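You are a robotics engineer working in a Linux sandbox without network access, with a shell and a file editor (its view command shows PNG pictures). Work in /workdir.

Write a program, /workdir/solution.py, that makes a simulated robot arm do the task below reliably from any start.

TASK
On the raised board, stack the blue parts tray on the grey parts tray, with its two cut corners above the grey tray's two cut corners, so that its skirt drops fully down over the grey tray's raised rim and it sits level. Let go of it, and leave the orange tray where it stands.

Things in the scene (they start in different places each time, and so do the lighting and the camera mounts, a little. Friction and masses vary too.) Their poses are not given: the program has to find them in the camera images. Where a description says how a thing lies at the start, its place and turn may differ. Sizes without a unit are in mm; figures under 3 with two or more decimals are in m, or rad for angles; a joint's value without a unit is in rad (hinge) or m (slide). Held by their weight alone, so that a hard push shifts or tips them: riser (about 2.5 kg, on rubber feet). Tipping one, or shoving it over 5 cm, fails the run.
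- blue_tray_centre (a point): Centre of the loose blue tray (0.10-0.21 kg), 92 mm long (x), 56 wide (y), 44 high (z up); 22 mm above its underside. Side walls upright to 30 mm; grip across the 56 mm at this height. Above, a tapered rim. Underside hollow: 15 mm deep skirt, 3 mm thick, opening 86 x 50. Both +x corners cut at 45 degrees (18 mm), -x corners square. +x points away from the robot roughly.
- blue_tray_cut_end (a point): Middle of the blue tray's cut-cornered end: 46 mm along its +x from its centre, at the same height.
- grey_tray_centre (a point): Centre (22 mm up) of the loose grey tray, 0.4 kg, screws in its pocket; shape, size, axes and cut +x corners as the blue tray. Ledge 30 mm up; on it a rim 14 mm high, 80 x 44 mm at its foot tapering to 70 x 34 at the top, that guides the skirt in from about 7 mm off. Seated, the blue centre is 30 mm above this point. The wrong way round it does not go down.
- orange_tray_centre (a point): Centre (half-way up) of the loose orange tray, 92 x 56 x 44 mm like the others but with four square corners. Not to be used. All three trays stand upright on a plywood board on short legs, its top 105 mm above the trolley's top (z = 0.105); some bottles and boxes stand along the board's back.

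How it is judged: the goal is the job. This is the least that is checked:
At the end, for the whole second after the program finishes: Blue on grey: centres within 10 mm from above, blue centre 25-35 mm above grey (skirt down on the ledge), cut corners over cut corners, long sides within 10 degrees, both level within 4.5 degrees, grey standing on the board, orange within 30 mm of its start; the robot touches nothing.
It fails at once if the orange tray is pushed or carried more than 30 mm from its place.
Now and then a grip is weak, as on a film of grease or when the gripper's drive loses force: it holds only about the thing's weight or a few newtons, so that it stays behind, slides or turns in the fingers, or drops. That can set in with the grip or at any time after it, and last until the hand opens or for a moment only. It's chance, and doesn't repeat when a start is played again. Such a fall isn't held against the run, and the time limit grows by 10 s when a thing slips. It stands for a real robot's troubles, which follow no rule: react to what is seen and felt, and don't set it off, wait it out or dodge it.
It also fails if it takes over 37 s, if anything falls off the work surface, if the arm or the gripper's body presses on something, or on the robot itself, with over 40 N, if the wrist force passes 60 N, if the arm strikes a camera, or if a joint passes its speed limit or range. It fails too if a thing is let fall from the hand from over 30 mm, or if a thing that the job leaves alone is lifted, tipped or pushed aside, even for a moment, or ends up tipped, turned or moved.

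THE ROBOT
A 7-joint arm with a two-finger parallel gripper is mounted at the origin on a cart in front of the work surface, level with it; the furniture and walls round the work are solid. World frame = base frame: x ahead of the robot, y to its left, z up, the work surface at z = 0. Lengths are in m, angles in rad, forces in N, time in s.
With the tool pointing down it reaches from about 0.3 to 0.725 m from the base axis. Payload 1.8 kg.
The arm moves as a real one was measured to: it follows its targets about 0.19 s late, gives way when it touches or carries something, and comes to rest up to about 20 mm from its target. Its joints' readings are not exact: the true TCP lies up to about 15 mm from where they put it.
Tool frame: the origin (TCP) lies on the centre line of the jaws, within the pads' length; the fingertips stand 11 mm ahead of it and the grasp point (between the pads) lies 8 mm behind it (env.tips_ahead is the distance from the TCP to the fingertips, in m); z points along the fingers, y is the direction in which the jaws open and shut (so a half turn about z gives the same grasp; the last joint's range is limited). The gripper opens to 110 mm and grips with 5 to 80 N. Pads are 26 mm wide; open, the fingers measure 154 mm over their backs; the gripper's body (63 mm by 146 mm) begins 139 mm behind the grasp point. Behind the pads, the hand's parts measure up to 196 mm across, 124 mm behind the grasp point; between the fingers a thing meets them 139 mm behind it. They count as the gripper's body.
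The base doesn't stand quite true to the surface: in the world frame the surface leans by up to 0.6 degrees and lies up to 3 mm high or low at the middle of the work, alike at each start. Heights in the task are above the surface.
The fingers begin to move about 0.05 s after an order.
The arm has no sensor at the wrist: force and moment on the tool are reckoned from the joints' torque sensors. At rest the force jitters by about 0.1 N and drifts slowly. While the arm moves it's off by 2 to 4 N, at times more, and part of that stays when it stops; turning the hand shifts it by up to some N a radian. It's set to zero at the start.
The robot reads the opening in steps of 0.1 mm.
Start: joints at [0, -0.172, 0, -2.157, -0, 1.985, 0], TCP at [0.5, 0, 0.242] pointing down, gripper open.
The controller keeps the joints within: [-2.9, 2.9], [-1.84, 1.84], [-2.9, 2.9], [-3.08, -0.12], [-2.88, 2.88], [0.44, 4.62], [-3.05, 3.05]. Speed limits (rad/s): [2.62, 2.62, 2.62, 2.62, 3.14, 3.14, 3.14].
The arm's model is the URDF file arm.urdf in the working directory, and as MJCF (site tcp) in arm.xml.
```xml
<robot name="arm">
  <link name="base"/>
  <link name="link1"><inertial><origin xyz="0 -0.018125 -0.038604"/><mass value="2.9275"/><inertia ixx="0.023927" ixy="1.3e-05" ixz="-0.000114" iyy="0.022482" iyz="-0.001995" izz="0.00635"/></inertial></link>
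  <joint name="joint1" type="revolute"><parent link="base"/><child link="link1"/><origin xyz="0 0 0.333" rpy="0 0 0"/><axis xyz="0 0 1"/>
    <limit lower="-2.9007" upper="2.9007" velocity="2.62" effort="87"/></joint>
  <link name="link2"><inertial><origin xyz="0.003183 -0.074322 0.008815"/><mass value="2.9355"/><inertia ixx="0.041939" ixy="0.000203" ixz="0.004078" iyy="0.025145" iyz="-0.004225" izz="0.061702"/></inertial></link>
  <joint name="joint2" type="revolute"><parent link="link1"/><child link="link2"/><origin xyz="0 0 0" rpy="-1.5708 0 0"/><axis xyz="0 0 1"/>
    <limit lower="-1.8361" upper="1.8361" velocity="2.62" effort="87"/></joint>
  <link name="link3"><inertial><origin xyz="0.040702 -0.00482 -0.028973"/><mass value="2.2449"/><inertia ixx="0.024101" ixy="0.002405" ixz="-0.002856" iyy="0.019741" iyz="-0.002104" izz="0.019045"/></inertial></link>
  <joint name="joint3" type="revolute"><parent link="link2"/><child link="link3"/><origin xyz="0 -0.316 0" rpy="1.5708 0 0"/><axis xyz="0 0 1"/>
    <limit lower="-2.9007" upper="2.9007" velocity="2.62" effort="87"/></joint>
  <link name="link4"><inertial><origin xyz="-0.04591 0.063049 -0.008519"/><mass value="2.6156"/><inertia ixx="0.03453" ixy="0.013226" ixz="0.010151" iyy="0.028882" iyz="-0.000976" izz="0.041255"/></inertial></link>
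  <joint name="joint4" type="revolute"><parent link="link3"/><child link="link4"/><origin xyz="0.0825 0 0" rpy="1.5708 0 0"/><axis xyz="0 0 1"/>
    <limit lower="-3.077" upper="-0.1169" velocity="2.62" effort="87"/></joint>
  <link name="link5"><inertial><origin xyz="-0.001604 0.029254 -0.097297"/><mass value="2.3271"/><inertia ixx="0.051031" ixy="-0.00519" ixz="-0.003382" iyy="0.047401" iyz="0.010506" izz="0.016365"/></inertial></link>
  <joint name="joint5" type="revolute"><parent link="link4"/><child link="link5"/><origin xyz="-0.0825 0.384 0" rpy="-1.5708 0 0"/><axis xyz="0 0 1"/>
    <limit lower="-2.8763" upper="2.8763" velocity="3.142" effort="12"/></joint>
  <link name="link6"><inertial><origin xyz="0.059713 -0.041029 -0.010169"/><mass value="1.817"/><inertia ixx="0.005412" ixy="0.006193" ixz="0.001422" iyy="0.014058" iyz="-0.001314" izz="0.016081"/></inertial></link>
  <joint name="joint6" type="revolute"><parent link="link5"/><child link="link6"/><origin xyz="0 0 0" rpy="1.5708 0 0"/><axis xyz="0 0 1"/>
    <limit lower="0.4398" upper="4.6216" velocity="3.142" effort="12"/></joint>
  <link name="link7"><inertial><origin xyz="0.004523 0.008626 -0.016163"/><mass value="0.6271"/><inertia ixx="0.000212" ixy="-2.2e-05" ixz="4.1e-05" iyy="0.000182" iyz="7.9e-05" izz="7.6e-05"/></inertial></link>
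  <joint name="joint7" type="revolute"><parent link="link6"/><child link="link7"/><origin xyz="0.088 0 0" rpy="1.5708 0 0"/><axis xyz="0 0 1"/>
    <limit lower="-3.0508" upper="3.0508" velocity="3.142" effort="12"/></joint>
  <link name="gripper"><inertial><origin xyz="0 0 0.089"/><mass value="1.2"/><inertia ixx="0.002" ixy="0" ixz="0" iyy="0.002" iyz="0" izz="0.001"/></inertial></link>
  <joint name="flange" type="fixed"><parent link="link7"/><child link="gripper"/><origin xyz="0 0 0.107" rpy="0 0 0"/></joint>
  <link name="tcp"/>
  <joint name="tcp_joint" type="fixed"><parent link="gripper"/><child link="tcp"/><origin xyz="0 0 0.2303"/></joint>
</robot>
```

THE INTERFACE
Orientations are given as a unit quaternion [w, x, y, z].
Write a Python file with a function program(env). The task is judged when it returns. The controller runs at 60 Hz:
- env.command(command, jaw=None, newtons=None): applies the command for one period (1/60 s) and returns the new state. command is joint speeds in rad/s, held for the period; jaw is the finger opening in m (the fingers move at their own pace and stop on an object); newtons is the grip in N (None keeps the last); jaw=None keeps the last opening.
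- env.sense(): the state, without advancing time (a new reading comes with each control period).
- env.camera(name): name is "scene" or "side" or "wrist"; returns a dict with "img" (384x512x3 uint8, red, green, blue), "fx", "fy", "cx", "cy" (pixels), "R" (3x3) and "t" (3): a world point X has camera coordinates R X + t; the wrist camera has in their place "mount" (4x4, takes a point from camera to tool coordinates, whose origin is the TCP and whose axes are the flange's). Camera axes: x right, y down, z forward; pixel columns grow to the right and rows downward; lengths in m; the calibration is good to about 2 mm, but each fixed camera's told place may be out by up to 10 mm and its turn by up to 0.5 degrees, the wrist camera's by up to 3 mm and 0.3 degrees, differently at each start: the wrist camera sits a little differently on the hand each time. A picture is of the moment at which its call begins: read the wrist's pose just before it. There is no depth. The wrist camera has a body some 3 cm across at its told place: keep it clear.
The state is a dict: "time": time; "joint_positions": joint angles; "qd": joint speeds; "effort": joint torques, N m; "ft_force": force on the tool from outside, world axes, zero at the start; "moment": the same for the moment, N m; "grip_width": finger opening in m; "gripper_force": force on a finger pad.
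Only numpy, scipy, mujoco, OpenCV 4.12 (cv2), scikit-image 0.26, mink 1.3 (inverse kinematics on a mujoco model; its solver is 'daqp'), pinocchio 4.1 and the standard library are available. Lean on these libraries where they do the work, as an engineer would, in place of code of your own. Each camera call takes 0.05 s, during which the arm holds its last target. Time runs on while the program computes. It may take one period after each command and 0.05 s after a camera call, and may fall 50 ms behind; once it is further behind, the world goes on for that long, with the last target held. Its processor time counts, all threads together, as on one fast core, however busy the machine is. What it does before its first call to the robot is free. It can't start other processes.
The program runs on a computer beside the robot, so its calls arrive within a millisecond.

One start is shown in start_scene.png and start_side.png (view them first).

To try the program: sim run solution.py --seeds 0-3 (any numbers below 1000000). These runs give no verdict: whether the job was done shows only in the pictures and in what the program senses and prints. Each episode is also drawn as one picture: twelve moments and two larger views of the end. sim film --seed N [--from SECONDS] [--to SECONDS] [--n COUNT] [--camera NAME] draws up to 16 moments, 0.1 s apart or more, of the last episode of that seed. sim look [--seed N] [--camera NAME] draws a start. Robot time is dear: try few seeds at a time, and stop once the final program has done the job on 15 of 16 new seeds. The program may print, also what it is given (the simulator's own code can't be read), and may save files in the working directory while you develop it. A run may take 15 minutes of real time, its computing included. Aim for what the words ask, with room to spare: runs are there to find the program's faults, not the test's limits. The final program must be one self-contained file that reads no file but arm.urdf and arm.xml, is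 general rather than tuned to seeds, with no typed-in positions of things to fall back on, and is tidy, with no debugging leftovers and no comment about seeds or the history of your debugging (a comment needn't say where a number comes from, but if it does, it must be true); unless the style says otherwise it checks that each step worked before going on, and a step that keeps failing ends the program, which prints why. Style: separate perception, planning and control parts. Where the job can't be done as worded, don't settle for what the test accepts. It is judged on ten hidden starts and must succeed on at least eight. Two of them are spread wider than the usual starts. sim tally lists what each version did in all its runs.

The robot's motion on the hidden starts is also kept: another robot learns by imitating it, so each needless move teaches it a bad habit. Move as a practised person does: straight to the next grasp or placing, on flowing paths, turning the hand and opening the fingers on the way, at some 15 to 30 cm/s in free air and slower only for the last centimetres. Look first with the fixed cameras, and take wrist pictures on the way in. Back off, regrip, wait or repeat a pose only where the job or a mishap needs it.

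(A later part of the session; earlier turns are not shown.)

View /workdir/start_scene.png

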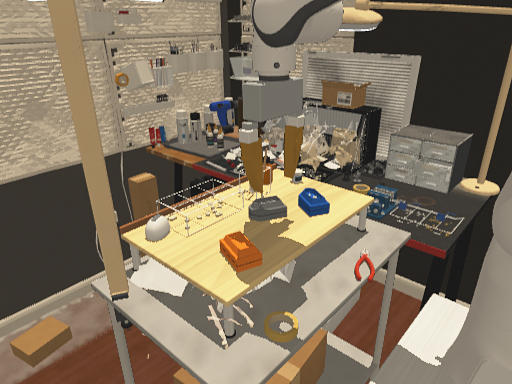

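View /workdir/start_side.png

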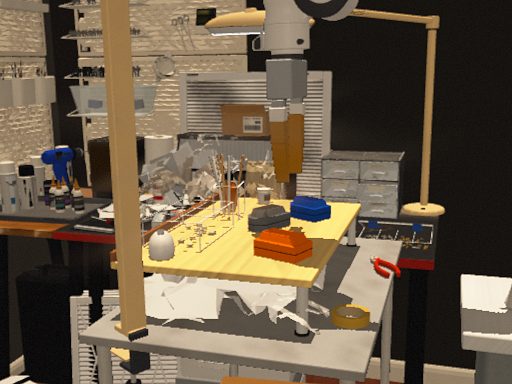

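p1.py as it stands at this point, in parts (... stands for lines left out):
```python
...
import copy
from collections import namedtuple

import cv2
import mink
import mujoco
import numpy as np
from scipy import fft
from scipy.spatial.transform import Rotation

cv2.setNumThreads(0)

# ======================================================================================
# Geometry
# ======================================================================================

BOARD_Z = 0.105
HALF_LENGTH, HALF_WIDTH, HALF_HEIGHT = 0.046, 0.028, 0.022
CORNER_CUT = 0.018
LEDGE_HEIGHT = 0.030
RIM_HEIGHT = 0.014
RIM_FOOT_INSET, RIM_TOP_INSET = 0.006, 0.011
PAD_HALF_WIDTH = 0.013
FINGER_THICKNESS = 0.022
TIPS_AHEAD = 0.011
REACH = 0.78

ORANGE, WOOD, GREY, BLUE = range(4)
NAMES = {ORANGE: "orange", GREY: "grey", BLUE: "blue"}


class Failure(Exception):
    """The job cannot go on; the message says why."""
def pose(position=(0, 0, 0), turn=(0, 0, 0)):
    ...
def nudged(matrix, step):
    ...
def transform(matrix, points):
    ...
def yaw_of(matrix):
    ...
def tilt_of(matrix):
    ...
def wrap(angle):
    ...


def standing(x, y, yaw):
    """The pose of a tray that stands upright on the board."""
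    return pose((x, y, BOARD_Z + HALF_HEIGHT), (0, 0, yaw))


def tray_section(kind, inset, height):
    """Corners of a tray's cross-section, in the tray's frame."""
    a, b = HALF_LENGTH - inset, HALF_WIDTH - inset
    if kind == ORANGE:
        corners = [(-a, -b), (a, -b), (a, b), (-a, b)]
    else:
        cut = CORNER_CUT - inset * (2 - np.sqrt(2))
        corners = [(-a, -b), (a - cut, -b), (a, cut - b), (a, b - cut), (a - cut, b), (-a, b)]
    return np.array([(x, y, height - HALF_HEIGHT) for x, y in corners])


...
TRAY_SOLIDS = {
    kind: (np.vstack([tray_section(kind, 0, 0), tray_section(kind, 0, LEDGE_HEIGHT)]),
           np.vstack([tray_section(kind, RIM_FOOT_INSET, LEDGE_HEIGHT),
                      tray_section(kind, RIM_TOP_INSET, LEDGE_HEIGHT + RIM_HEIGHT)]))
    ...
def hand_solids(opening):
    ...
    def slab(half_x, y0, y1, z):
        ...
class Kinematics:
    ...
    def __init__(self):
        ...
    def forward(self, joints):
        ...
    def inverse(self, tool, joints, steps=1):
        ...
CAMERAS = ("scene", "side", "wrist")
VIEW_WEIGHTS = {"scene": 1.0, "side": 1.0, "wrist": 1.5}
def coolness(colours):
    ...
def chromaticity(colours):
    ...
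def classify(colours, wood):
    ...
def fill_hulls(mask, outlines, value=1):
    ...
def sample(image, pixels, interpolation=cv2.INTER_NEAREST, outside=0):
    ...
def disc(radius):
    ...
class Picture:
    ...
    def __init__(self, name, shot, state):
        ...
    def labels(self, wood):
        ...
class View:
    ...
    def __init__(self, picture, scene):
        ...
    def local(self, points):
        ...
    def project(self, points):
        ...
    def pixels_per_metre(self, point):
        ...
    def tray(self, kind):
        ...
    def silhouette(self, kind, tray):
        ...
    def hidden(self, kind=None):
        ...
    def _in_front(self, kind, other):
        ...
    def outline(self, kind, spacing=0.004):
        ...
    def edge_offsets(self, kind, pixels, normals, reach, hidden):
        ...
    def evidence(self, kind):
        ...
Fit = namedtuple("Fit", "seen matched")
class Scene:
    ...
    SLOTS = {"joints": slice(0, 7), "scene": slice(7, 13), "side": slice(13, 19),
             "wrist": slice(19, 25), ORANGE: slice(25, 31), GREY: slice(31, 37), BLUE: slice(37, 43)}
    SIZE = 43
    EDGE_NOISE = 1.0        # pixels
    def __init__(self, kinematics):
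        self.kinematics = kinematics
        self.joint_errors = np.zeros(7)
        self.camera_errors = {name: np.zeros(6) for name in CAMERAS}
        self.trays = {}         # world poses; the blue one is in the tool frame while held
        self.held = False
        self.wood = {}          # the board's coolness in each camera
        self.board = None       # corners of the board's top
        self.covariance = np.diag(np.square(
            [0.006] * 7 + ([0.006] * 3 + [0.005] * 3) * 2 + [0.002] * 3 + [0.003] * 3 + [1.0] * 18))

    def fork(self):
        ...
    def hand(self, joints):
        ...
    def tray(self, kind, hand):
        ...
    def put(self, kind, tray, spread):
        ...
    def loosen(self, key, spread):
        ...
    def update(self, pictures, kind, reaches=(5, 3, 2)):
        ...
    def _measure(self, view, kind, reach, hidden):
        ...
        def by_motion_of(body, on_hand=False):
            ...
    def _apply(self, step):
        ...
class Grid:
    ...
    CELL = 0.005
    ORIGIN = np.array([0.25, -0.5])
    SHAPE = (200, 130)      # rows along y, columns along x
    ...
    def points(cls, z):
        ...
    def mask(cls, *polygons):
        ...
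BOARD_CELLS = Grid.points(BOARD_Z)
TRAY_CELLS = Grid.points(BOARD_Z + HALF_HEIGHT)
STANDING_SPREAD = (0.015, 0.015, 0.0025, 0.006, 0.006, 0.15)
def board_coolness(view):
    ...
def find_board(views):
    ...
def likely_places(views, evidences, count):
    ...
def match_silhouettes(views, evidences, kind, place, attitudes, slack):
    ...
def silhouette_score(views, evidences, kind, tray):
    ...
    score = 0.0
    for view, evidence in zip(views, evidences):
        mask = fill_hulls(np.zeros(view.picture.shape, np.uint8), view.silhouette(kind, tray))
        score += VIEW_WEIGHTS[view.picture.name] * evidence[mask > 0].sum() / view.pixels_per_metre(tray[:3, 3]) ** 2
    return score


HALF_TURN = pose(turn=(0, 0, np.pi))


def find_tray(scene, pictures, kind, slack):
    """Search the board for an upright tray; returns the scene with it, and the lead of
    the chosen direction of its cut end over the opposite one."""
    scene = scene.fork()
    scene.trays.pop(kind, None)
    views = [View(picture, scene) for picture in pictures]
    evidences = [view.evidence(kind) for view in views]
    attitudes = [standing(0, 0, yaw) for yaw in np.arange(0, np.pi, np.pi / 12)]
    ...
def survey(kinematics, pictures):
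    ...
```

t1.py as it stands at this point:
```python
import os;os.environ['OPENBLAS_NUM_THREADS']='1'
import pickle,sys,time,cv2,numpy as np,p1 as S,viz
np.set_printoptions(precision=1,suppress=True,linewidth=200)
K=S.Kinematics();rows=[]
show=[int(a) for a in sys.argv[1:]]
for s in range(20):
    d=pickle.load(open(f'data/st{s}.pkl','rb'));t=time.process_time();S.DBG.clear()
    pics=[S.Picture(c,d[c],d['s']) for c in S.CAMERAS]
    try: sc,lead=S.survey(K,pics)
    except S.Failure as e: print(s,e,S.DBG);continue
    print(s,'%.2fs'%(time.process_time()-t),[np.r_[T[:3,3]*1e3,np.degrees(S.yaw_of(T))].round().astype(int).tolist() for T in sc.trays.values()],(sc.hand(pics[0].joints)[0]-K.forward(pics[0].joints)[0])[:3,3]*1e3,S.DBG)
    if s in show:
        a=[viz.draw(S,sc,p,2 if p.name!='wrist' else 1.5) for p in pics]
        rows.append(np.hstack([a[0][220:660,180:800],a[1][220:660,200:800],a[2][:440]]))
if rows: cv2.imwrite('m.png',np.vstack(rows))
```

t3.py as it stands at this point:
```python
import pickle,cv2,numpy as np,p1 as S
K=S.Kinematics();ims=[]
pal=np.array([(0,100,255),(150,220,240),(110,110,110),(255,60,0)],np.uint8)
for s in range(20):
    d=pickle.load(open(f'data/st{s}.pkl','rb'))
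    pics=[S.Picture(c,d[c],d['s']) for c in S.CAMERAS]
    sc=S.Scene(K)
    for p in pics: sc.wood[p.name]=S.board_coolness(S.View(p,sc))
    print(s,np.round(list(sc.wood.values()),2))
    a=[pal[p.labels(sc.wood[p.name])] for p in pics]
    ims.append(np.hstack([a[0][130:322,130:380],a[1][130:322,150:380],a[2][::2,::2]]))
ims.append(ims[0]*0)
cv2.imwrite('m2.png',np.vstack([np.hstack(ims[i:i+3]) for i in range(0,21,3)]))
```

```bash
cd /workdir; python - <<'E'
s=open('p1.py').read()
s=s[:s.index('HALF_TURN = pose')]
s=s.replace("REACH = 0.78\n","").replace("        self.board = None       # corners of the board's top\n","""        self.board = None       # corners of the board's top
        self.clutter = None     # board cells taken by things other than the trays
        self.cut_end_lead = 0   # edge points by which the grey tray's direction beats its opposite
""")
s=s.replace('''def tray_section(''','''HALF_TURN = pose(turn=(0, 0, np.pi))
SEAT = pose((0, 0, LEDGE_HEIGHT))       # a seated tray in the frame of the one below


def tray_section(''')
s+='''def best_option(scene, pictures, evidences, kind, guesses, spread):
    """Fit each guessed pose; returns the scene with the best and its lead in matched edge points."""
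    options = []
    for guess in guesses:
        option = scene.fork()
        option.put(kind, guess, spread)
        fit = option.update(pictures, kind, (10, 6, 3, 2))
        views = [View(picture, option) for picture in pictures]
        area = silhouette_score(views, evidences, kind, option.trays[kind])
        options.append((area + 2e-5 * fit.matched, fit.matched, option))
    options.sort(key=lambda option: -option[0])
    score, matched, scene = options[0]
    if score < 0.002 or matched < 25:
        raise Failure(f"the {NAMES[kind]} tray was not found")
    return scene, matched - options[-1][1]


def find_standing_tray(scene, pictures, kind, slack):
    """Search the whole board for an upright tray."""
    views = [View(picture, scene) for picture in pictures]
    evidences = [view.evidence(kind) for view in views]
    attitudes = [standing(0, 0, yaw) for yaw in np.arange(0, np.pi, np.pi / 12)]
    matches = [match for place in likely_places(views, evidences, 3 if kind == GREY else 1)
               for match in match_silhouettes(views, evidences, kind, place, attitudes, slack)]
    tray = max(matches, key=lambda match: match[0])[1]
    guesses = [tray] if kind == ORANGE else [tray, tray @ HALF_TURN]
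    return best_option(scene, pictures, evidences, kind, guesses, STANDING_SPREAD)


def find_fallen_tray(scene, pictures):
    """Search for the blue tray after a mishap: it may lie any way up, or on another tray."""
    scene = scene.fork()
    scene.held = False
    del scene.trays[BLUE]
    views = [View(picture, scene) for picture in pictures]
    evidences = [view.evidence(BLUE) for view in views]
    place = likely_places(views, evidences, 1)[0]
    lies = [(0, HALF_HEIGHT), (0, HALF_HEIGHT + 0.018), (0, HALF_HEIGHT + 0.036),
            (np.pi / 2, HALF_WIDTH), (-np.pi / 2, HALF_WIDTH), (np.pi, HALF_HEIGHT)]
    guesses = []
    for roll, height in lies:
        attitudes = [pose((0, 0, BOARD_Z + height), (0, 0, yaw)) @ pose(turn=(roll, 0, 0))
                     for yaw in np.arange(0, 2 * np.pi, np.pi / 8)]
        guesses.append(max(match_silhouettes(views, evidences, BLUE, place, attitudes, 0.002),
                           key=lambda match: match[0]))
    guesses.sort(key=lambda match: -match[0])
    guesses = [tray @ turn for _, tray in guesses[:4] for turn in (np.eye(4), HALF_TURN)]
    return best_option(scene, pictures, evidences, BLUE, guesses, [0.015] * 3 + [0.3] * 3)[0]


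def foreign_cells(view):
    """Board cells behind which a view shows something else than wood, and the cells it can judge."""
    labels = view.picture.labels(view.scene.wood[view.picture.name])
    hidden = cv2.dilate(view.hidden(), disc(2))
    foreign = ((labels != WOOD) & (hidden == 0)).astype(np.uint8)
    _, patches, stats, _ = cv2.connectedComponentsWithStats(cv2.dilate(foreign, disc(2)))
    foreign = ((stats[:, cv2.CC_STAT_AREA] > 120)[patches] & (patches > 0)).astype(np.uint8)
    pixels = view.project(BOARD_CELLS)
    return sample(foreign, pixels) > 0, sample(hidden, pixels, outside=1) == 0


def find_clutter(scene, pictures):
    """Board cells taken by other things. Only the wrist camera makes out the clear boxes,
    so the fixed cameras fill in just what it cannot see."""
    (first, first_sees), (second, second_sees), (wrist, wrist_sees) = (
        foreign_cells(View(picture, scene)) for picture in pictures)
    fixed = (first & (second | ~second_sees) & first_sees).astype(np.uint8)
    fixed = cv2.morphologyEx(fixed, cv2.MORPH_OPEN, disc(1)) > 0
    on_board = cv2.erode(Grid.mask(scene.board), disc(4)) > 0
    return np.where(wrist_sees, wrist, fixed) & on_board


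def survey(kinematics, pictures):
    """Find the board, the trays and the clutter; the coloured trays align the cameras first."""
    scene = Scene(kinematics)
    for picture in pictures:
        scene.wood[picture.name] = board_coolness(View(picture, scene))
    scene.board = find_board([View(picture, scene) for picture in pictures[:2]])
    scene, _ = find_standing_tray(scene, pictures, BLUE, 0.008)
    scene, _ = find_standing_tray(scene, pictures, ORANGE, 0.004)
    scene.board = find_board([View(picture, scene) for picture in pictures[:2]])
    scene, lead = find_standing_tray(scene, pictures, GREY, 0.002)
    scene.cut_end_lead = lead
    scene.clutter = find_clutter(scene, pictures)
    return scene


class Tracker:
    """Keeps the scene up to date from pictures taken on the way."""

    SURE_LEAD = 50
    CREEP = (0.0007, 0.0002, 0.0007, 0.002, 0.015, 0.002)      # of a held tray, between pictures
    SLIDE = (0.008, 0.001, 0.012, 0.02, 0.25, 0.02)

    def __init__(self, kinematics, pictures):
        self.scene = survey(kinematics, pictures)
        self.joints = pictures[-1].joints

    def observe(self, picture):
        """Take in a picture; returns False if the blue tray is not where it should be."""
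        # The readings' errors change a little as the joints move.
        self.scene.loosen("joints", 0.002 * np.sqrt(np.abs(picture.joints - self.joints)))
        self.joints = picture.joints
        if self.scene.held:
            self.scene.loosen(BLUE, self.CREEP)
        followed = self._follow(picture, BLUE)
        if not followed and self.scene.held:
            followed = self._follow(picture, BLUE, self.SLIDE)
        self._follow_grey(picture)
        return followed

    def _follow(self, picture, kind, spread=None):
        """Update one tray, unless the picture disagrees with the result."""
        trial = self.scene.fork()
        if spread is not None:
            trial.loosen(kind, spread)
        fit = trial.update([picture], kind, (5, 2) if spread is None else (14, 8, 4, 2))
        if fit.matched >= max(8, 0.55 * fit.seen):
            self.scene = trial
        return fit.seen < 15 or self.scene is trial

    def _follow_grey(self, picture):
        if self.scene.cut_end_lead >= self.SURE_LEAD or picture.name != "wrist":
            self._follow(picture, GREY)
            return
        same, opposite = self.scene.fork(), self.scene.fork()
        opposite.put(GREY, same.trays[GREY] @ HALF_TURN, STANDING_SPREAD)
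        fits = [option.update([picture], GREY, (8, 4, 2)) for option in (same, opposite)]
        if max(fit.matched for fit in fits) >= 20:
            lead = self.scene.cut_end_lead + fits[0].matched - fits[1].matched
            self.scene = same if lead >= 0 else opposite
            self.scene.cut_end_lead = abs(lead)

    def grasped(self, joints):
        """The jaws have shut on the blue tray, which centres and squares it between them."""
        tray = np.linalg.inv(self.scene.hand(joints)[0]) @ self.scene.trays[BLUE]
        across = np.array([0, np.sign(tray[1, 1]), 0])
        square = pose(tray[:3, 3] * (1, 0, 1), np.cross(tray[:3, 1], across))
        square[:3, :3] = square[:3, :3] @ tray[:3, :3]
        self.scene.put(BLUE, square, (0.002, 0.0005, 0.0015, 0.01, 0.015, 0.005))
        self.scene.held = True

    def released(self, joints):
        tray = self.scene.tray(BLUE, self.scene.hand(joints)[0])
        self.scene.put(BLUE, tray, [0.004] * 3 + [0.04] * 3)
        self.scene.held = False

    def review(self, pictures):
        """Look at trays that may have shifted; returns whether the blue one was found in place."""
        fit = self.scene.update(pictures, BLUE, (8, 4, 2))
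        self.review_others(pictures, [GREY])
        return fit.matched >= 0.6 * fit.seen

    def review_others(self, pictures, kinds):
        for kind in kinds:
            self.scene.loosen(kind, (0.004, 0.004, 0, 0, 0, 0.05))
            self.scene.update(pictures, kind, (8, 4, 2))

    def recover(self, pictures):
        self.scene = find_fallen_tray(self.scene, pictures)
        self.review_others(pictures, [GREY, ORANGE])


# ======================================================================================
# Planning
# ======================================================================================
# The hand's place is a "stance": x, y, z, yaw, and its lean about x and y, as the joints read it.

POINTING_DOWN = pose(turn=(np.pi, 0, 0))
GRIP = pose((0, 0, -0.003)) @ POINTING_DOWN     # the tool in the frame of the tray it grips
WRIST_RANGE = 2.98
PEAK_SPEED, PEAK_TURN_RATE = 0.32, 2.3
CLUTTER_HEIGHT = 0.145
HEADROOM = 0.014        # over whatever the hand or its load passes
SIDE_ROOM = 0.022       # beside it
UP = np.array([0, 0, 1.0, 0, 0, 0])


def tool_pose(stance):
    return pose(stance[:3], (*stance[4:], 0)) @ pose(turn=(0, 0, stance[3])) @ POINTING_DOWN


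def stance_of(tool, near_yaw=None):
    """The stance for a tool pose. Its yaw is the one near `near_yaw`, if the wrist can get there."""
    upright = tool @ POINTING_DOWN
    axis = np.array([-upright[1, 2], upright[0, 2], 0])
    lean = axis * np.arctan2(np.linalg.norm(axis), upright[2, 2]) / max(np.linalg.norm(axis), 1e-9)
    yaw = yaw_of(pose(turn=-lean) @ upright)
    bearing = np.arctan2(tool[1, 3], tool[0, 3])
    if near_yaw is not None:
        yaw = near_yaw + wrap(yaw - near_yaw)
    if near_yaw is None or abs(yaw - bearing) > np.pi + 0.15:
        yaw = bearing + wrap(yaw - bearing)
    return np.array([*tool[:3, 3], yaw, *lean[:2]])


def wrist_angle(stance):
    """Joint 7 at a stance, with the elbow in the arm's upright plane."""
    return np.arctan2(stance[1], stance[0]) - stance[3]


def choose_grip(scene, yaw):
    """Of the two ways round to grip the blue tray, the one that the wrist can both pick
    and place with, and that turns it least."""
    def cost(grip):
        pick, place = stance_of(scene.trays[BLUE] @ grip), stance_of(scene.trays[GREY] @ SEAT @ grip)
        excess = sum(max(0, abs(wrist_angle(stance)) - WRIST_RANGE) for stance in (pick, place))
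        return abs(pick[3] - yaw) + abs(place[3] - pick[3]) + 150 * excess

    return min((GRIP, HALF_TURN @ GRIP), key=cost)


def obstacle_points(scene, kinds):
    """Rows of x, y and top height for the clutter and the given trays."""
    clutter = BOARD_CELLS[scene.clutter] + (0, 0, CLUTTER_HEIGHT)
    points = [clutter]
    for kind in kinds:
        corners = transform(scene.trays[kind], np.vstack(TRAY_SOLIDS[kind]))
        cells = BOARD_CELLS[Grid.mask(corners) > 0]
        cells[:, 2] = corners[:, 2].max()
        points.append(cells)
    return np.vstack(points)


def choose_opening(scene, tray):
    """An opening that shares the room beside a tray between both faces of a finger."""
    points = obstacle_points(scene, [ORANGE] if scene.held else [ORANGE, GREY])
    local = transform(np.linalg.inv(pose(tray[:3, 3], (0, 0, yaw_of(tray)))), points)
    beside = np.abs(local[np.abs(local[:, 0]) < PAD_HALF_WIDTH + 0.005, 1]) - HALF_WIDTH
    room = beside[beside > 0.005].min(initial=1.0) - FINGER_THICKNESS
    return 2 * (HALF_WIDTH + np.clip(room / 2, 0.007, 0.012))


def ease(share):
    """The minimum-jerk profile."""
    share = np.clip(share, 0, 1)
    return share ** 3 * (10 - 15 * share + 6 * share ** 2)


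def stroke_time(change):
    distance, turn = np.linalg.norm(change[:3]), np.linalg.norm(change[3:])
    return max(0.3, 1.875 * distance / PEAK_SPEED, 2.4 * np.sqrt(distance),
               1.875 * turn / PEAK_TURN_RATE, 0.9 * np.sqrt(turn))


Stroke = namedtuple("Stroke", "start duration change")


def plan_arch(start, goal, obstacles, boxes, hang):
    """Overlapping strokes up, across and down that clear the obstacles.

    `boxes` are the half sizes of the rectangles that the hand and its load cover from
    above, and `hang` is how far they reach below the TCP.
    """
    across = (goal - start) * (1 - UP)
    shares = np.linspace(0, 1, 41)
    stances = start + ease(shares)[:, None] * across
    offsets = obstacles[:, :2] - stances[:, None, :2]
    cos, sin = np.cos(stances[:, 3:4]), np.sin(stances[:, 3:4])
    x = np.abs(offsets[..., 0] * cos + offsets[..., 1] * sin)
    y = np.abs(offsets[..., 1] * cos - offsets[..., 0] * sin)
    gaps = np.min([np.hypot(np.maximum(x - a, 0), np.maximum(y - b, 0)) for a, b in boxes], axis=0)
    # A thing that is close at either end anyway is in the way only if the path goes closer.
    at_ends = np.where(gaps[[0, -1]] > 0.004, gaps[[0, -1]] - 0.003, np.inf).min(0)
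    in_the_way = gaps < np.minimum(SIDE_ROOM, at_ends)
    floor = np.where(in_the_way, obstacles[:, 2] + HEADROOM + hang, -np.inf).max(1, initial=-np.inf)
    floor[1:] = np.maximum(floor[1:], min(start[2] + 0.002, goal[2]))
    floor[0], floor[-1] = min(floor[0], start[2]), min(floor[-1], goal[2])
    top = max(floor.max(), start[2], goal[2] + 0.01 * (goal[2] > start[2]))

    rise, fall = (top - start[2]) * UP, (goal[2] - top) * UP
    times = shares * stroke_time(across)
    delays = np.arange(0, 6, 0.02)[:, None]
    risen = start[2] + rise[2] * ease((delays + times) / stroke_time(rise))
    set_off = delays[np.argmax((risen >= floor - 1e-3).all(1)), 0]
    fallen = top + fall[2] * ease((set_off + times - delays) / stroke_time(fall))
    descend = delays[np.argmax((fallen >= floor - 1e-3).all(1)), 0]
    descend = max(descend, set_off + times[-1] + 0.1 - stroke_time(fall), stroke_time(rise) * (rise[2] > 0))
    return [Stroke(0, stroke_time(rise), rise), Stroke(set_off, times[-1], across),
            Stroke(descend, stroke_time(fall), fall)]


class Path:
    """A sum of minimum-jerk strokes, so that new ones blend into those under way."""

    def __init__(self, stance):
        self.origin, self.strokes, self.clock = stance, [], 0.0

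    def add(self, *strokes):
        self.strokes += [stroke._replace(start=stroke.start + self.clock) for stroke in strokes]

    def at(self, time):
        return self.origin + sum(ease((time - start) / duration) * change
                                 for start, duration, change in self.strokes)

    def advance(self, period):
        self.clock += period
        done = [stroke.start + stroke.duration <= self.clock for stroke in self.strokes]
        self.origin = self.origin + sum(s.change for s, over in zip(self.strokes, done) if over)
        self.strokes = [s for s, over in zip(self.strokes, done) if not over]
        return self.at(self.clock)

    @property
    def end(self):
        return self.at(np.inf)

    @property
    def time_left(self):
        return max((stroke.start + stroke.duration - self.clock for stroke in self.strokes), default=0.0)

    def brake(self, duration=0.3):
        """Come to rest smoothly: from the middle of a stroke that has the present speed."""
        here = self.at(self.clock)
        change = (self.at(self.clock + 1e-3) - here) / 1e-3 * 2 * duration / 1.875
        self.origin, self.strokes = here - change / 2, []
        self.add(Stroke(-duration, 2 * duration, change))


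# ======================================================================================
# Control
# ======================================================================================

PERIOD = 1 / 60
GRIP_FORCE = 40.0


class Arm:
    """Follows a path. The arm is left its natural lag; feedback removes all other error."""

    LAG_FREQUENCY, LAG_DAMPING = 8.5, 0.75
    FRICTION = np.array([0.010, 0.008, 0.008, 0.016, 0.008, 0.020, 0.014])     # rad of error
    GAIN, DAMPING, INTEGRAL_GAIN = 1.0, 0.06, 5.0
    SPEED_LIMITS = 0.85 * np.array([2.62] * 4 + [3.14] * 3)

    def __init__(self, env, kinematics):
        self.env, self.kinematics = env, kinematics
        self.state = env.sense()
        self.reference = self.joints.copy()     # the path in joint space
        self.expected = self.joints.copy()      # the reference after the arm's lag
        self.expected_speed = np.zeros(7)
        self.target = self.joints.copy()        # the sum of all commands
        self.integral, self.correction = np.zeros(7), np.zeros(7)
        self.path = Path(self.stance())
        self.time, self.backlog = self.state["time"], 0.0
        self.jaw = None
        self.yielding = False       # set near contact: errors are then no longer summed up
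        self.force = np.zeros(3)

    @property
    def joints(self):
        return np.asarray(self.state["joint_positions"])

    @property
    def opening(self):
        return self.state["grip_width"]

    def stance(self):
        return stance_of(self.kinematics.forward(self.joints)[0])

    def tracking_error(self):
        """How far the tool is from where it should be by now: shift and turn in world axes."""
        return self.kinematics.forward(self.joints)[1] @ (self.joints - self.expected)

    def picture(self, name):
        state = self.env.sense()
        return Picture(name, self.env.camera(name), state)

    def step(self):
        """One control period."""
        self.state = self.env.sense()
        missed = int(round((self.state["time"] - self.time) / PERIOD))
        for _ in range(min(missed, 60)):
            self._lag()
        # Time spent on a picture is made up gradually.
        self.backlog = min(self.backlog + missed * PERIOD, 0.07) if self.path.strokes else 0.0
        extra = 0.15 * self.backlog
        self.backlog -= extra
        stance = self.path.advance(PERIOD + extra)
        self.reference = self.kinematics.inverse(tool_pose(stance), self.reference)

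        error = self.expected - self.joints
        if not self.yielding:
            self.integral = np.clip(self.integral + self.INTEGRAL_GAIN * PERIOD * error, -0.06, 0.06)
        wanted = (self.GAIN * error + self.DAMPING * (self.expected_speed - self.state["qd"])
                  + self.FRICTION * np.tanh(self.expected_speed / 0.02))
        self.correction += 0.5 * (wanted - self.correction)
        limits = self.kinematics.model.jnt_range
        target = np.clip(self.reference + self.integral + self.correction,
                         limits[:, 0] + 0.015, limits[:, 1] - 0.015)
        speeds = np.clip((target - self.target) / PERIOD, -self.SPEED_LIMITS, self.SPEED_LIMITS)
        self.target += speeds * PERIOD
        start = self.state["time"]
        self.state = self.env.command(speeds, jaw=self.jaw, newtons=GRIP_FORCE)
        self.time = start + PERIOD
        self._lag()
        self.force += 0.3 * (self.state["ft_force"] - self.force)

    def _lag(self):
        pull = self.LAG_FREQUENCY * (self.reference - self.expected)
        self.expected_speed += PERIOD * self.LAG_FREQUENCY * (pull - 2 * self.LAG_DAMPING * self.expected_speed)
        self.expected += PERIOD * self.expected_speed

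    def run(self, seconds, until=lambda: False):
        """Follow the path for a time, or until a condition holds; returns whether it did."""
        end = self.state["time"] + seconds
        while self.state["time"] < end:
            if until():
                return True
            self.step()
        return until()

    def stop_here(self):
        """Hold the height that the tool has reached."""
        stance = self.path.at(self.path.clock)
        height = self.stance()[2]
        self.path = Path(stance)
        self.path.add(Stroke(0, 0.2, (height - stance[2]) * UP))


# ======================================================================================
# Task
# ======================================================================================

class Mishap(Exception):
    """A step went wrong in a way that a fresh look and a new grasp can mend."""


class Job:
    ATTEMPTS = 4
    PICTURE_INTERVAL = 0.3
    CONTACT_FORCE = 6.0

    def __init__(self, env, kinematics):
        self.kinematics = kinematics
        self.arm = Arm(env, kinematics)
        self.tracker = Tracker(kinematics, self.look())

    @property
    def scene(self):
        return self.tracker.scene

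    def look(self):
        return [self.arm.picture(name) for name in CAMERAS]

    def run(self):
        for _ in range(self.ATTEMPTS):
            try:
                self.pick()
                self.place()
                self.let_go()
                if self.tracker.review(self.look()) and self.is_stacked():
                    return
                raise Mishap("the blue tray does not sit right")
            except Mishap as mishap:
                print(f"{self.arm.state['time']:.1f} s: {mishap}")
                self.recover()
                if self.is_stacked():
                    self.withdraw()
                    return
        self.withdraw()
        raise Failure(f"the trays are not stacked after {self.ATTEMPTS} attempts")

    # ---- steps ----

    def pick(self):
        arm = self.arm
        if tilt_of(self.scene.trays[BLUE]) > 0.8:
            self.withdraw()
            raise Failure("the blue tray has fallen over")
        grip = choose_grip(self.scene, arm.path.end[3])
        arm.jaw = choose_opening(self.scene, self.scene.trays[BLUE])
        depth = HALF_HEIGHT - GRIP[2, 3] + TIPS_AHEAD + HEADROOM
        self.travel(lambda: self.scene.trays[BLUE] @ grip, depth, [ORANGE, GREY, BLUE],
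                    [(PAD_HALF_WIDTH, arm.jaw / 2 + FINGER_THICKNESS)], TIPS_AHEAD, 0.003)

        bottom = arm.path.end[2] - depth
        arm.path.add(Stroke(0, 0.75, -depth * UP))
        arm.run(0.2)
        free = arm.force[2]
        arm.run(1.5, lambda: arm.stance()[2] < bottom + 0.003 or arm.force[2] > free + 12)
        if arm.stance()[2] > bottom + 0.008:
            arm.stop_here()
            raise Mishap("the fingers met something on the way down")

        arm.jaw = 0.0
        arm.run(1.0, lambda: arm.state["gripper_force"] > 0.5 * GRIP_FORCE)
        if abs(arm.opening - 2 * HALF_WIDTH) > 0.004:
            raise Mishap("the jaws did not shut on the tray's sides")
        self.tracker.grasped(arm.joints)

    def place(self):
        arm = self.arm

        def seated_tool():
            return self.scene.trays[GREY] @ SEAT @ np.linalg.inv(self.scene.trays[BLUE])

        depth = RIM_HEIGHT + HEADROOM
        for _ in range(3):
            corners = transform(self.scene.trays[BLUE], TRAY_SOLIDS[BLUE][0])
            self.travel(seated_tool, depth, [ORANGE, GREY],
                        [(HALF_LENGTH, HALF_WIDTH), (PAD_HALF_WIDTH, HALF_WIDTH + FINGER_THICKNESS)],
                        corners[:, 2].max(), 0.002)
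            seat = arm.path.end[2] - depth
            arm.path.add(Stroke(0, 1.1, -(depth + 0.008) * UP))
            arm.run(0.3, self.check_grip)
            free = arm.force[2]
            arm.run(1.0, lambda: self.check_grip() or arm.stance()[2] < seat + RIM_HEIGHT)
            arm.yielding = True
            arm.run(1.0, lambda: self.check_grip() or arm.force[2] > free + self.CONTACT_FORCE)
            arm.stop_here()
            arm.yielding = False
            if arm.stance()[2] < seat + 0.006:
                return
            print(f"{arm.state['time']:.1f} s: the skirt did not go down over the rim")
            arm.path.add(Stroke(0, 0.5, 0.025 * UP))
            arm.run(0.65, self.check_grip)
            self.scene.loosen(BLUE, Tracker.SLIDE)
            self.scene.cut_end_lead = 0
            self.tracker.review(self.look())
        raise Failure("the skirt will not go down over the rim")

    def let_go(self):
        arm = self.arm
        arm.jaw = choose_opening(self.scene, self.scene.trays[GREY])
        self.tracker.released(arm.joints)
        if not arm.run(1.0, lambda: arm.opening > 2 * HALF_WIDTH + 0.004):
            raise Failure("the jaws do not open")
        self.withdraw()

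    def withdraw(self):
        """Lift the open fingers clear of the trays."""
        top = obstacle_points(self.scene, [BLUE])[-1, 2]
        rise = max(0.0, top + TIPS_AHEAD + 0.03 - self.arm.path.end[2]) * UP
        if rise[2] > 0:
            self.arm.path.add(Stroke(0, stroke_time(rise), rise))
            self.arm.run(self.arm.path.time_left + 0.1)

    def recover(self):
        """Stop, open the hand and find the blue tray again."""
        arm = self.arm
        arm.path.brake()
        arm.yielding = False
        arm.jaw = 2 * HALF_WIDTH + 0.024
        arm.run(0.6)
        self.tracker.recover(self.look())

    # ---- shared motion and checks ----

    def travel(self, wanted_tool, hover, kinds, boxes, hang, tolerance):
        """Move to `hover` above a tool pose that the pictures on the way keep refining.

        Returns as the move dies away, so that the descent can blend into it.
        """
        arm, path = self.arm, self.arm.path
        rough = stance_of(wanted_tool())
        joints = arm.reference.copy()
        joints[0], joints[6] = np.arctan2(rough[1], rough[0]), np.clip(wrist_angle(rough), -3, 3)
        jacobian = self.kinematics.forward(self.kinematics.inverse(wanted_tool(), joints, 4))[1]

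        def goal(near_yaw=None):
            return stance_of(nudged(wanted_tool(), -jacobian @ self.scene.joint_errors), near_yaw) + hover * UP

        reading_error = arm.stance()[:3] - self.scene.hand(arm.joints)[0][:3, 3]
        path.add(*plan_arch(path.end, goal(), obstacle_points(self.scene, kinds) + reading_error, boxes, hang))

        def lined_up():
            ahead = path.end - path.at(path.clock + 0.15)
            return (np.linalg.norm(ahead[:2]) < 0.001 and abs(ahead[3]) < 0.02 and path.time_left < 0.4
                    and np.linalg.norm(arm.tracking_error()[:2]) < tolerance)

        deadline = arm.state["time"] + path.time_left + 3.0
        misses = 0
        while not arm.run(self.PICTURE_INTERVAL - 0.05, lambda: self.check_grip() or lined_up()):
            if arm.state["time"] > deadline:
                raise Mishap("the arm did not settle over its goal")
            misses = 0 if self.tracker.observe(arm.picture("wrist")) else misses + 1
            if misses >= 3:
                raise Mishap("the blue tray is not where it should be")
            change = goal(path.end[3]) - path.end
            if np.linalg.norm(change[:3]) > 0.0005 or np.linalg.norm(change[3:]) > 0.005:
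                path.add(Stroke(0, max(stroke_time(change), min(0.6, path.time_left - 0.2)), change))

    def check_grip(self):
        if self.scene.held and self.arm.opening < 2 * HALF_WIDTH - 0.005:
            raise Mishap("the blue tray slipped out of the fingers")

    def is_stacked(self):
        offset = np.linalg.inv(self.scene.trays[GREY] @ SEAT) @ self.scene.trays[BLUE]
        return (np.linalg.norm(offset[:2, 3]) < 0.008 and abs(offset[2, 3]) < 0.004
                and abs(yaw_of(offset)) < np.radians(8) and tilt_of(offset) < np.radians(3.5))


def program(env):
    kinematics = Kinematics()
    try:
        Job(env, kinematics).run()
        print("the blue tray sits on the grey tray")
    except Failure as failure:
        print(f"giving up: {failure}")
'''
s=s.replace("from scipy.spatial.transform import Rotation\n","")
open('solution.py','w').write(s)
E
cat > t6.py <<'E'
import os;os.environ['OPENBLAS_NUM_THREADS']='1'
import pickle,time,cv2,numpy as np,solution as S
K=S.Kinematics();ims=[]
for s in range(20):
    d=pickle.load(open(f'data/st{s}.pkl','rb'));t=time.process_time()
    pics=[S.Picture(c,d[c],d['s']) for c in S.CAMERAS]
    sc=S.survey(K,pics);t=time.process_time()-t
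    g=S.choose_grip(sc,0);a=S.stance_of(sc.trays[3]@g);b=S.stance_of(sc.trays[2]@S.SEAT@g)+.028*S.UP
    st=S.plan_arch(a,b,S.obstacle_points(sc,[0,2]),[(.046,.028),(.013,.05)],.019)
    print(s,'%.2f'%t,sc.cut_end_lead,np.degrees([a[3],b[3]]).round(),'open',S.choose_opening(sc,sc.trays[3]).round(3),[(round(x.start,2),round(x.duration,2),round(x.change[2]*1e3)) for x in st])
    v=S.View(pics[2],sc);v0=S.View(pics[0],sc)
    im=S.sample(pics[2].image,v.project(S.BOARD_CELLS))[...,::-1];im0=S.sample(pics[0].image,v0.project(S.BOARD_CELLS))[...,::-1]
    im=np.where(im.sum(2,keepdims=True)>0,im,im0//2);im[sc.clutter]=(255,0,255)
    im=cv2.resize(im,None,fx=3,fy=3,interpolation=0)
    P=lambda p:((p[:,:2]-S.Grid.ORIGIN)/.005*3+1).astype(np.int32)
    for k,T in sc.trays.items(): cv2.polylines(im,[P(S.transform(T,S.tray_section(k,0,0)))],True,(0,255,0))
    cv2.polylines(im,[P(sc.board)],True,(255,255,255));cv2.putText(im,f'{s} {st[0].change[2]*1e3:.0f}',(80,110),0,.7,(255,255,255),2)
    ims.append(im[80:480,70:350])
ims.append(ims[0]*0)
cv2.imwrite('m.png',np.vstack([np.hstack(ims[i:i+7]) for i in (0,7,14)]))
E
python t6.py
```

View /workdir/m.png

```text
0 0.58 32 [18. 72.] open 0.08 [(0, np.float64(0.96), 160), (np.float64(0.04), np.float64(2.24), 0), (np.float64(1.61), np.float64(0.76), -101)]
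1 0.53 70 [20. 34.] open 0.08 [(0, np.float64(0.96), 159), (np.float64(0.04), np.float64(2.03), 0), (np.float64(1.54), np.float64(0.77), -103)]
2 0.51 64 [ -53. -110.] open 0.08 [(0, np.float64(0.63), 69), (np.float64(0.04), np.float64(1.44), 0), (np.float64(1.28), 0.3, -10)]
3 0.55 72 [-43. -42.] open 0.08 [(0, np.float64(0.62), 66), (np.float64(0.04), np.float64(1.5), 0), (np.float64(1.34), 0.3, -10)]
4 0.48 50 [ -8. -76.] open 0.08 [(0, np.float64(0.63), 69), (np.float64(0.16), np.float64(0.97), 0), (np.float64(0.93), 0.3, -10)]
5 0.50 26 [ -23. -193.] open 0.08 [(0, np.float64(0.63), 69), (np.float64(0.02), np.float64(2.43), 0), (np.float64(2.25), 0.3, -10)]
6 0.59 48 [-5. 58.] open 0.07 [(0, np.float64(0.63), 69), (np.float64(0.06), np.float64(1.33), 0), (np.float64(1.19), 0.3, -10)]
7 0.58 41 [ 8. -6.] open 0.08 [(0, np.float64(0.63), 70), (np.float64(0.06), np.float64(1.38), 0), (np.float64(1.24), 0.3, -10)]
8 0.49 68 [ 12. -37.] open 0.08 [(0, np.float64(0.95), 157), (np.float64(0.46), np.float64(0.97), 0), (np.float64(1.0), np.float64(0.76), -101)]
9 0.38 53 [   3. -120.] open 0.08 [(0, np.float64(0.96), 160), (np.float64(0.04), np.float64(1.99), 0), (np.float64(1.7), np.float64(0.76), -101)]
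10 0.43 67 [32. 67.] open 0.078 [(0, np.float64(0.63), 69), (np.float64(0.28), np.float64(1.32), 0), (np.float64(1.4), 0.3, -10)]
11 0.53 66 [-31.  57.] open 0.08 [(0, np.float64(0.62), 67), (np.float64(0.06), np.float64(1.25), 0), (np.float64(1.11), 0.3, -10)]
12 0.59 33 [ -23. -121.] open 0.08 [(0, np.float64(0.64), 70), (np.float64(0.04), np.float64(1.95), 0), (np.float64(1.79), 0.3, -10)]
13 0.54 27 [-36.  71.] open 0.08 [(0, np.float64(0.63), 69), (np.float64(0.04), np.float64(1.74), 0), (np.float64(1.58), 0.3, -10)]
14 0.55 64 [  22. -161.] open 0.08 [(0, np.float64(0.62), 67), (np.float64(0.02), np.float64(2.6), 0), (np.float64(2.42), 0.3, -10)]
15 0.51 59 [  2. -91.] open 0.08 [(0, np.float64(0.62), 67), (np.float64(0.06), np.float64(1.32), 0), (np.float64(1.18), 0.3, -10)]
16 0.44 39 [ 12. -96.] open 0.07 [(0, np.float64(0.63), 70), (np.float64(0.26), np.float64(1.54), 0), (np.float64(1.6), 0.3, -10)]
17 0.43 55 [ 34. -49.] open 0.08 [(0, np.float64(0.95), 158), (np.float64(0.84), np.float64(1.54), 0), (np.float64(1.8), np.float64(0.76), -101)]
18 0.63 55 [   5. -151.] open 0.08 [(0, np.float64(0.62), 67), (np.float64(0.04), np.float64(2.23), 0), (np.float64(2.07), 0.3, -10)]
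19 0.70 50 [ 19. 115.] open 0.08 [(0, np.float64(0.62), 66), (np.float64(0.04), np.float64(2.05), 0), (np.float64(1.89), 0.3, -10)]
```

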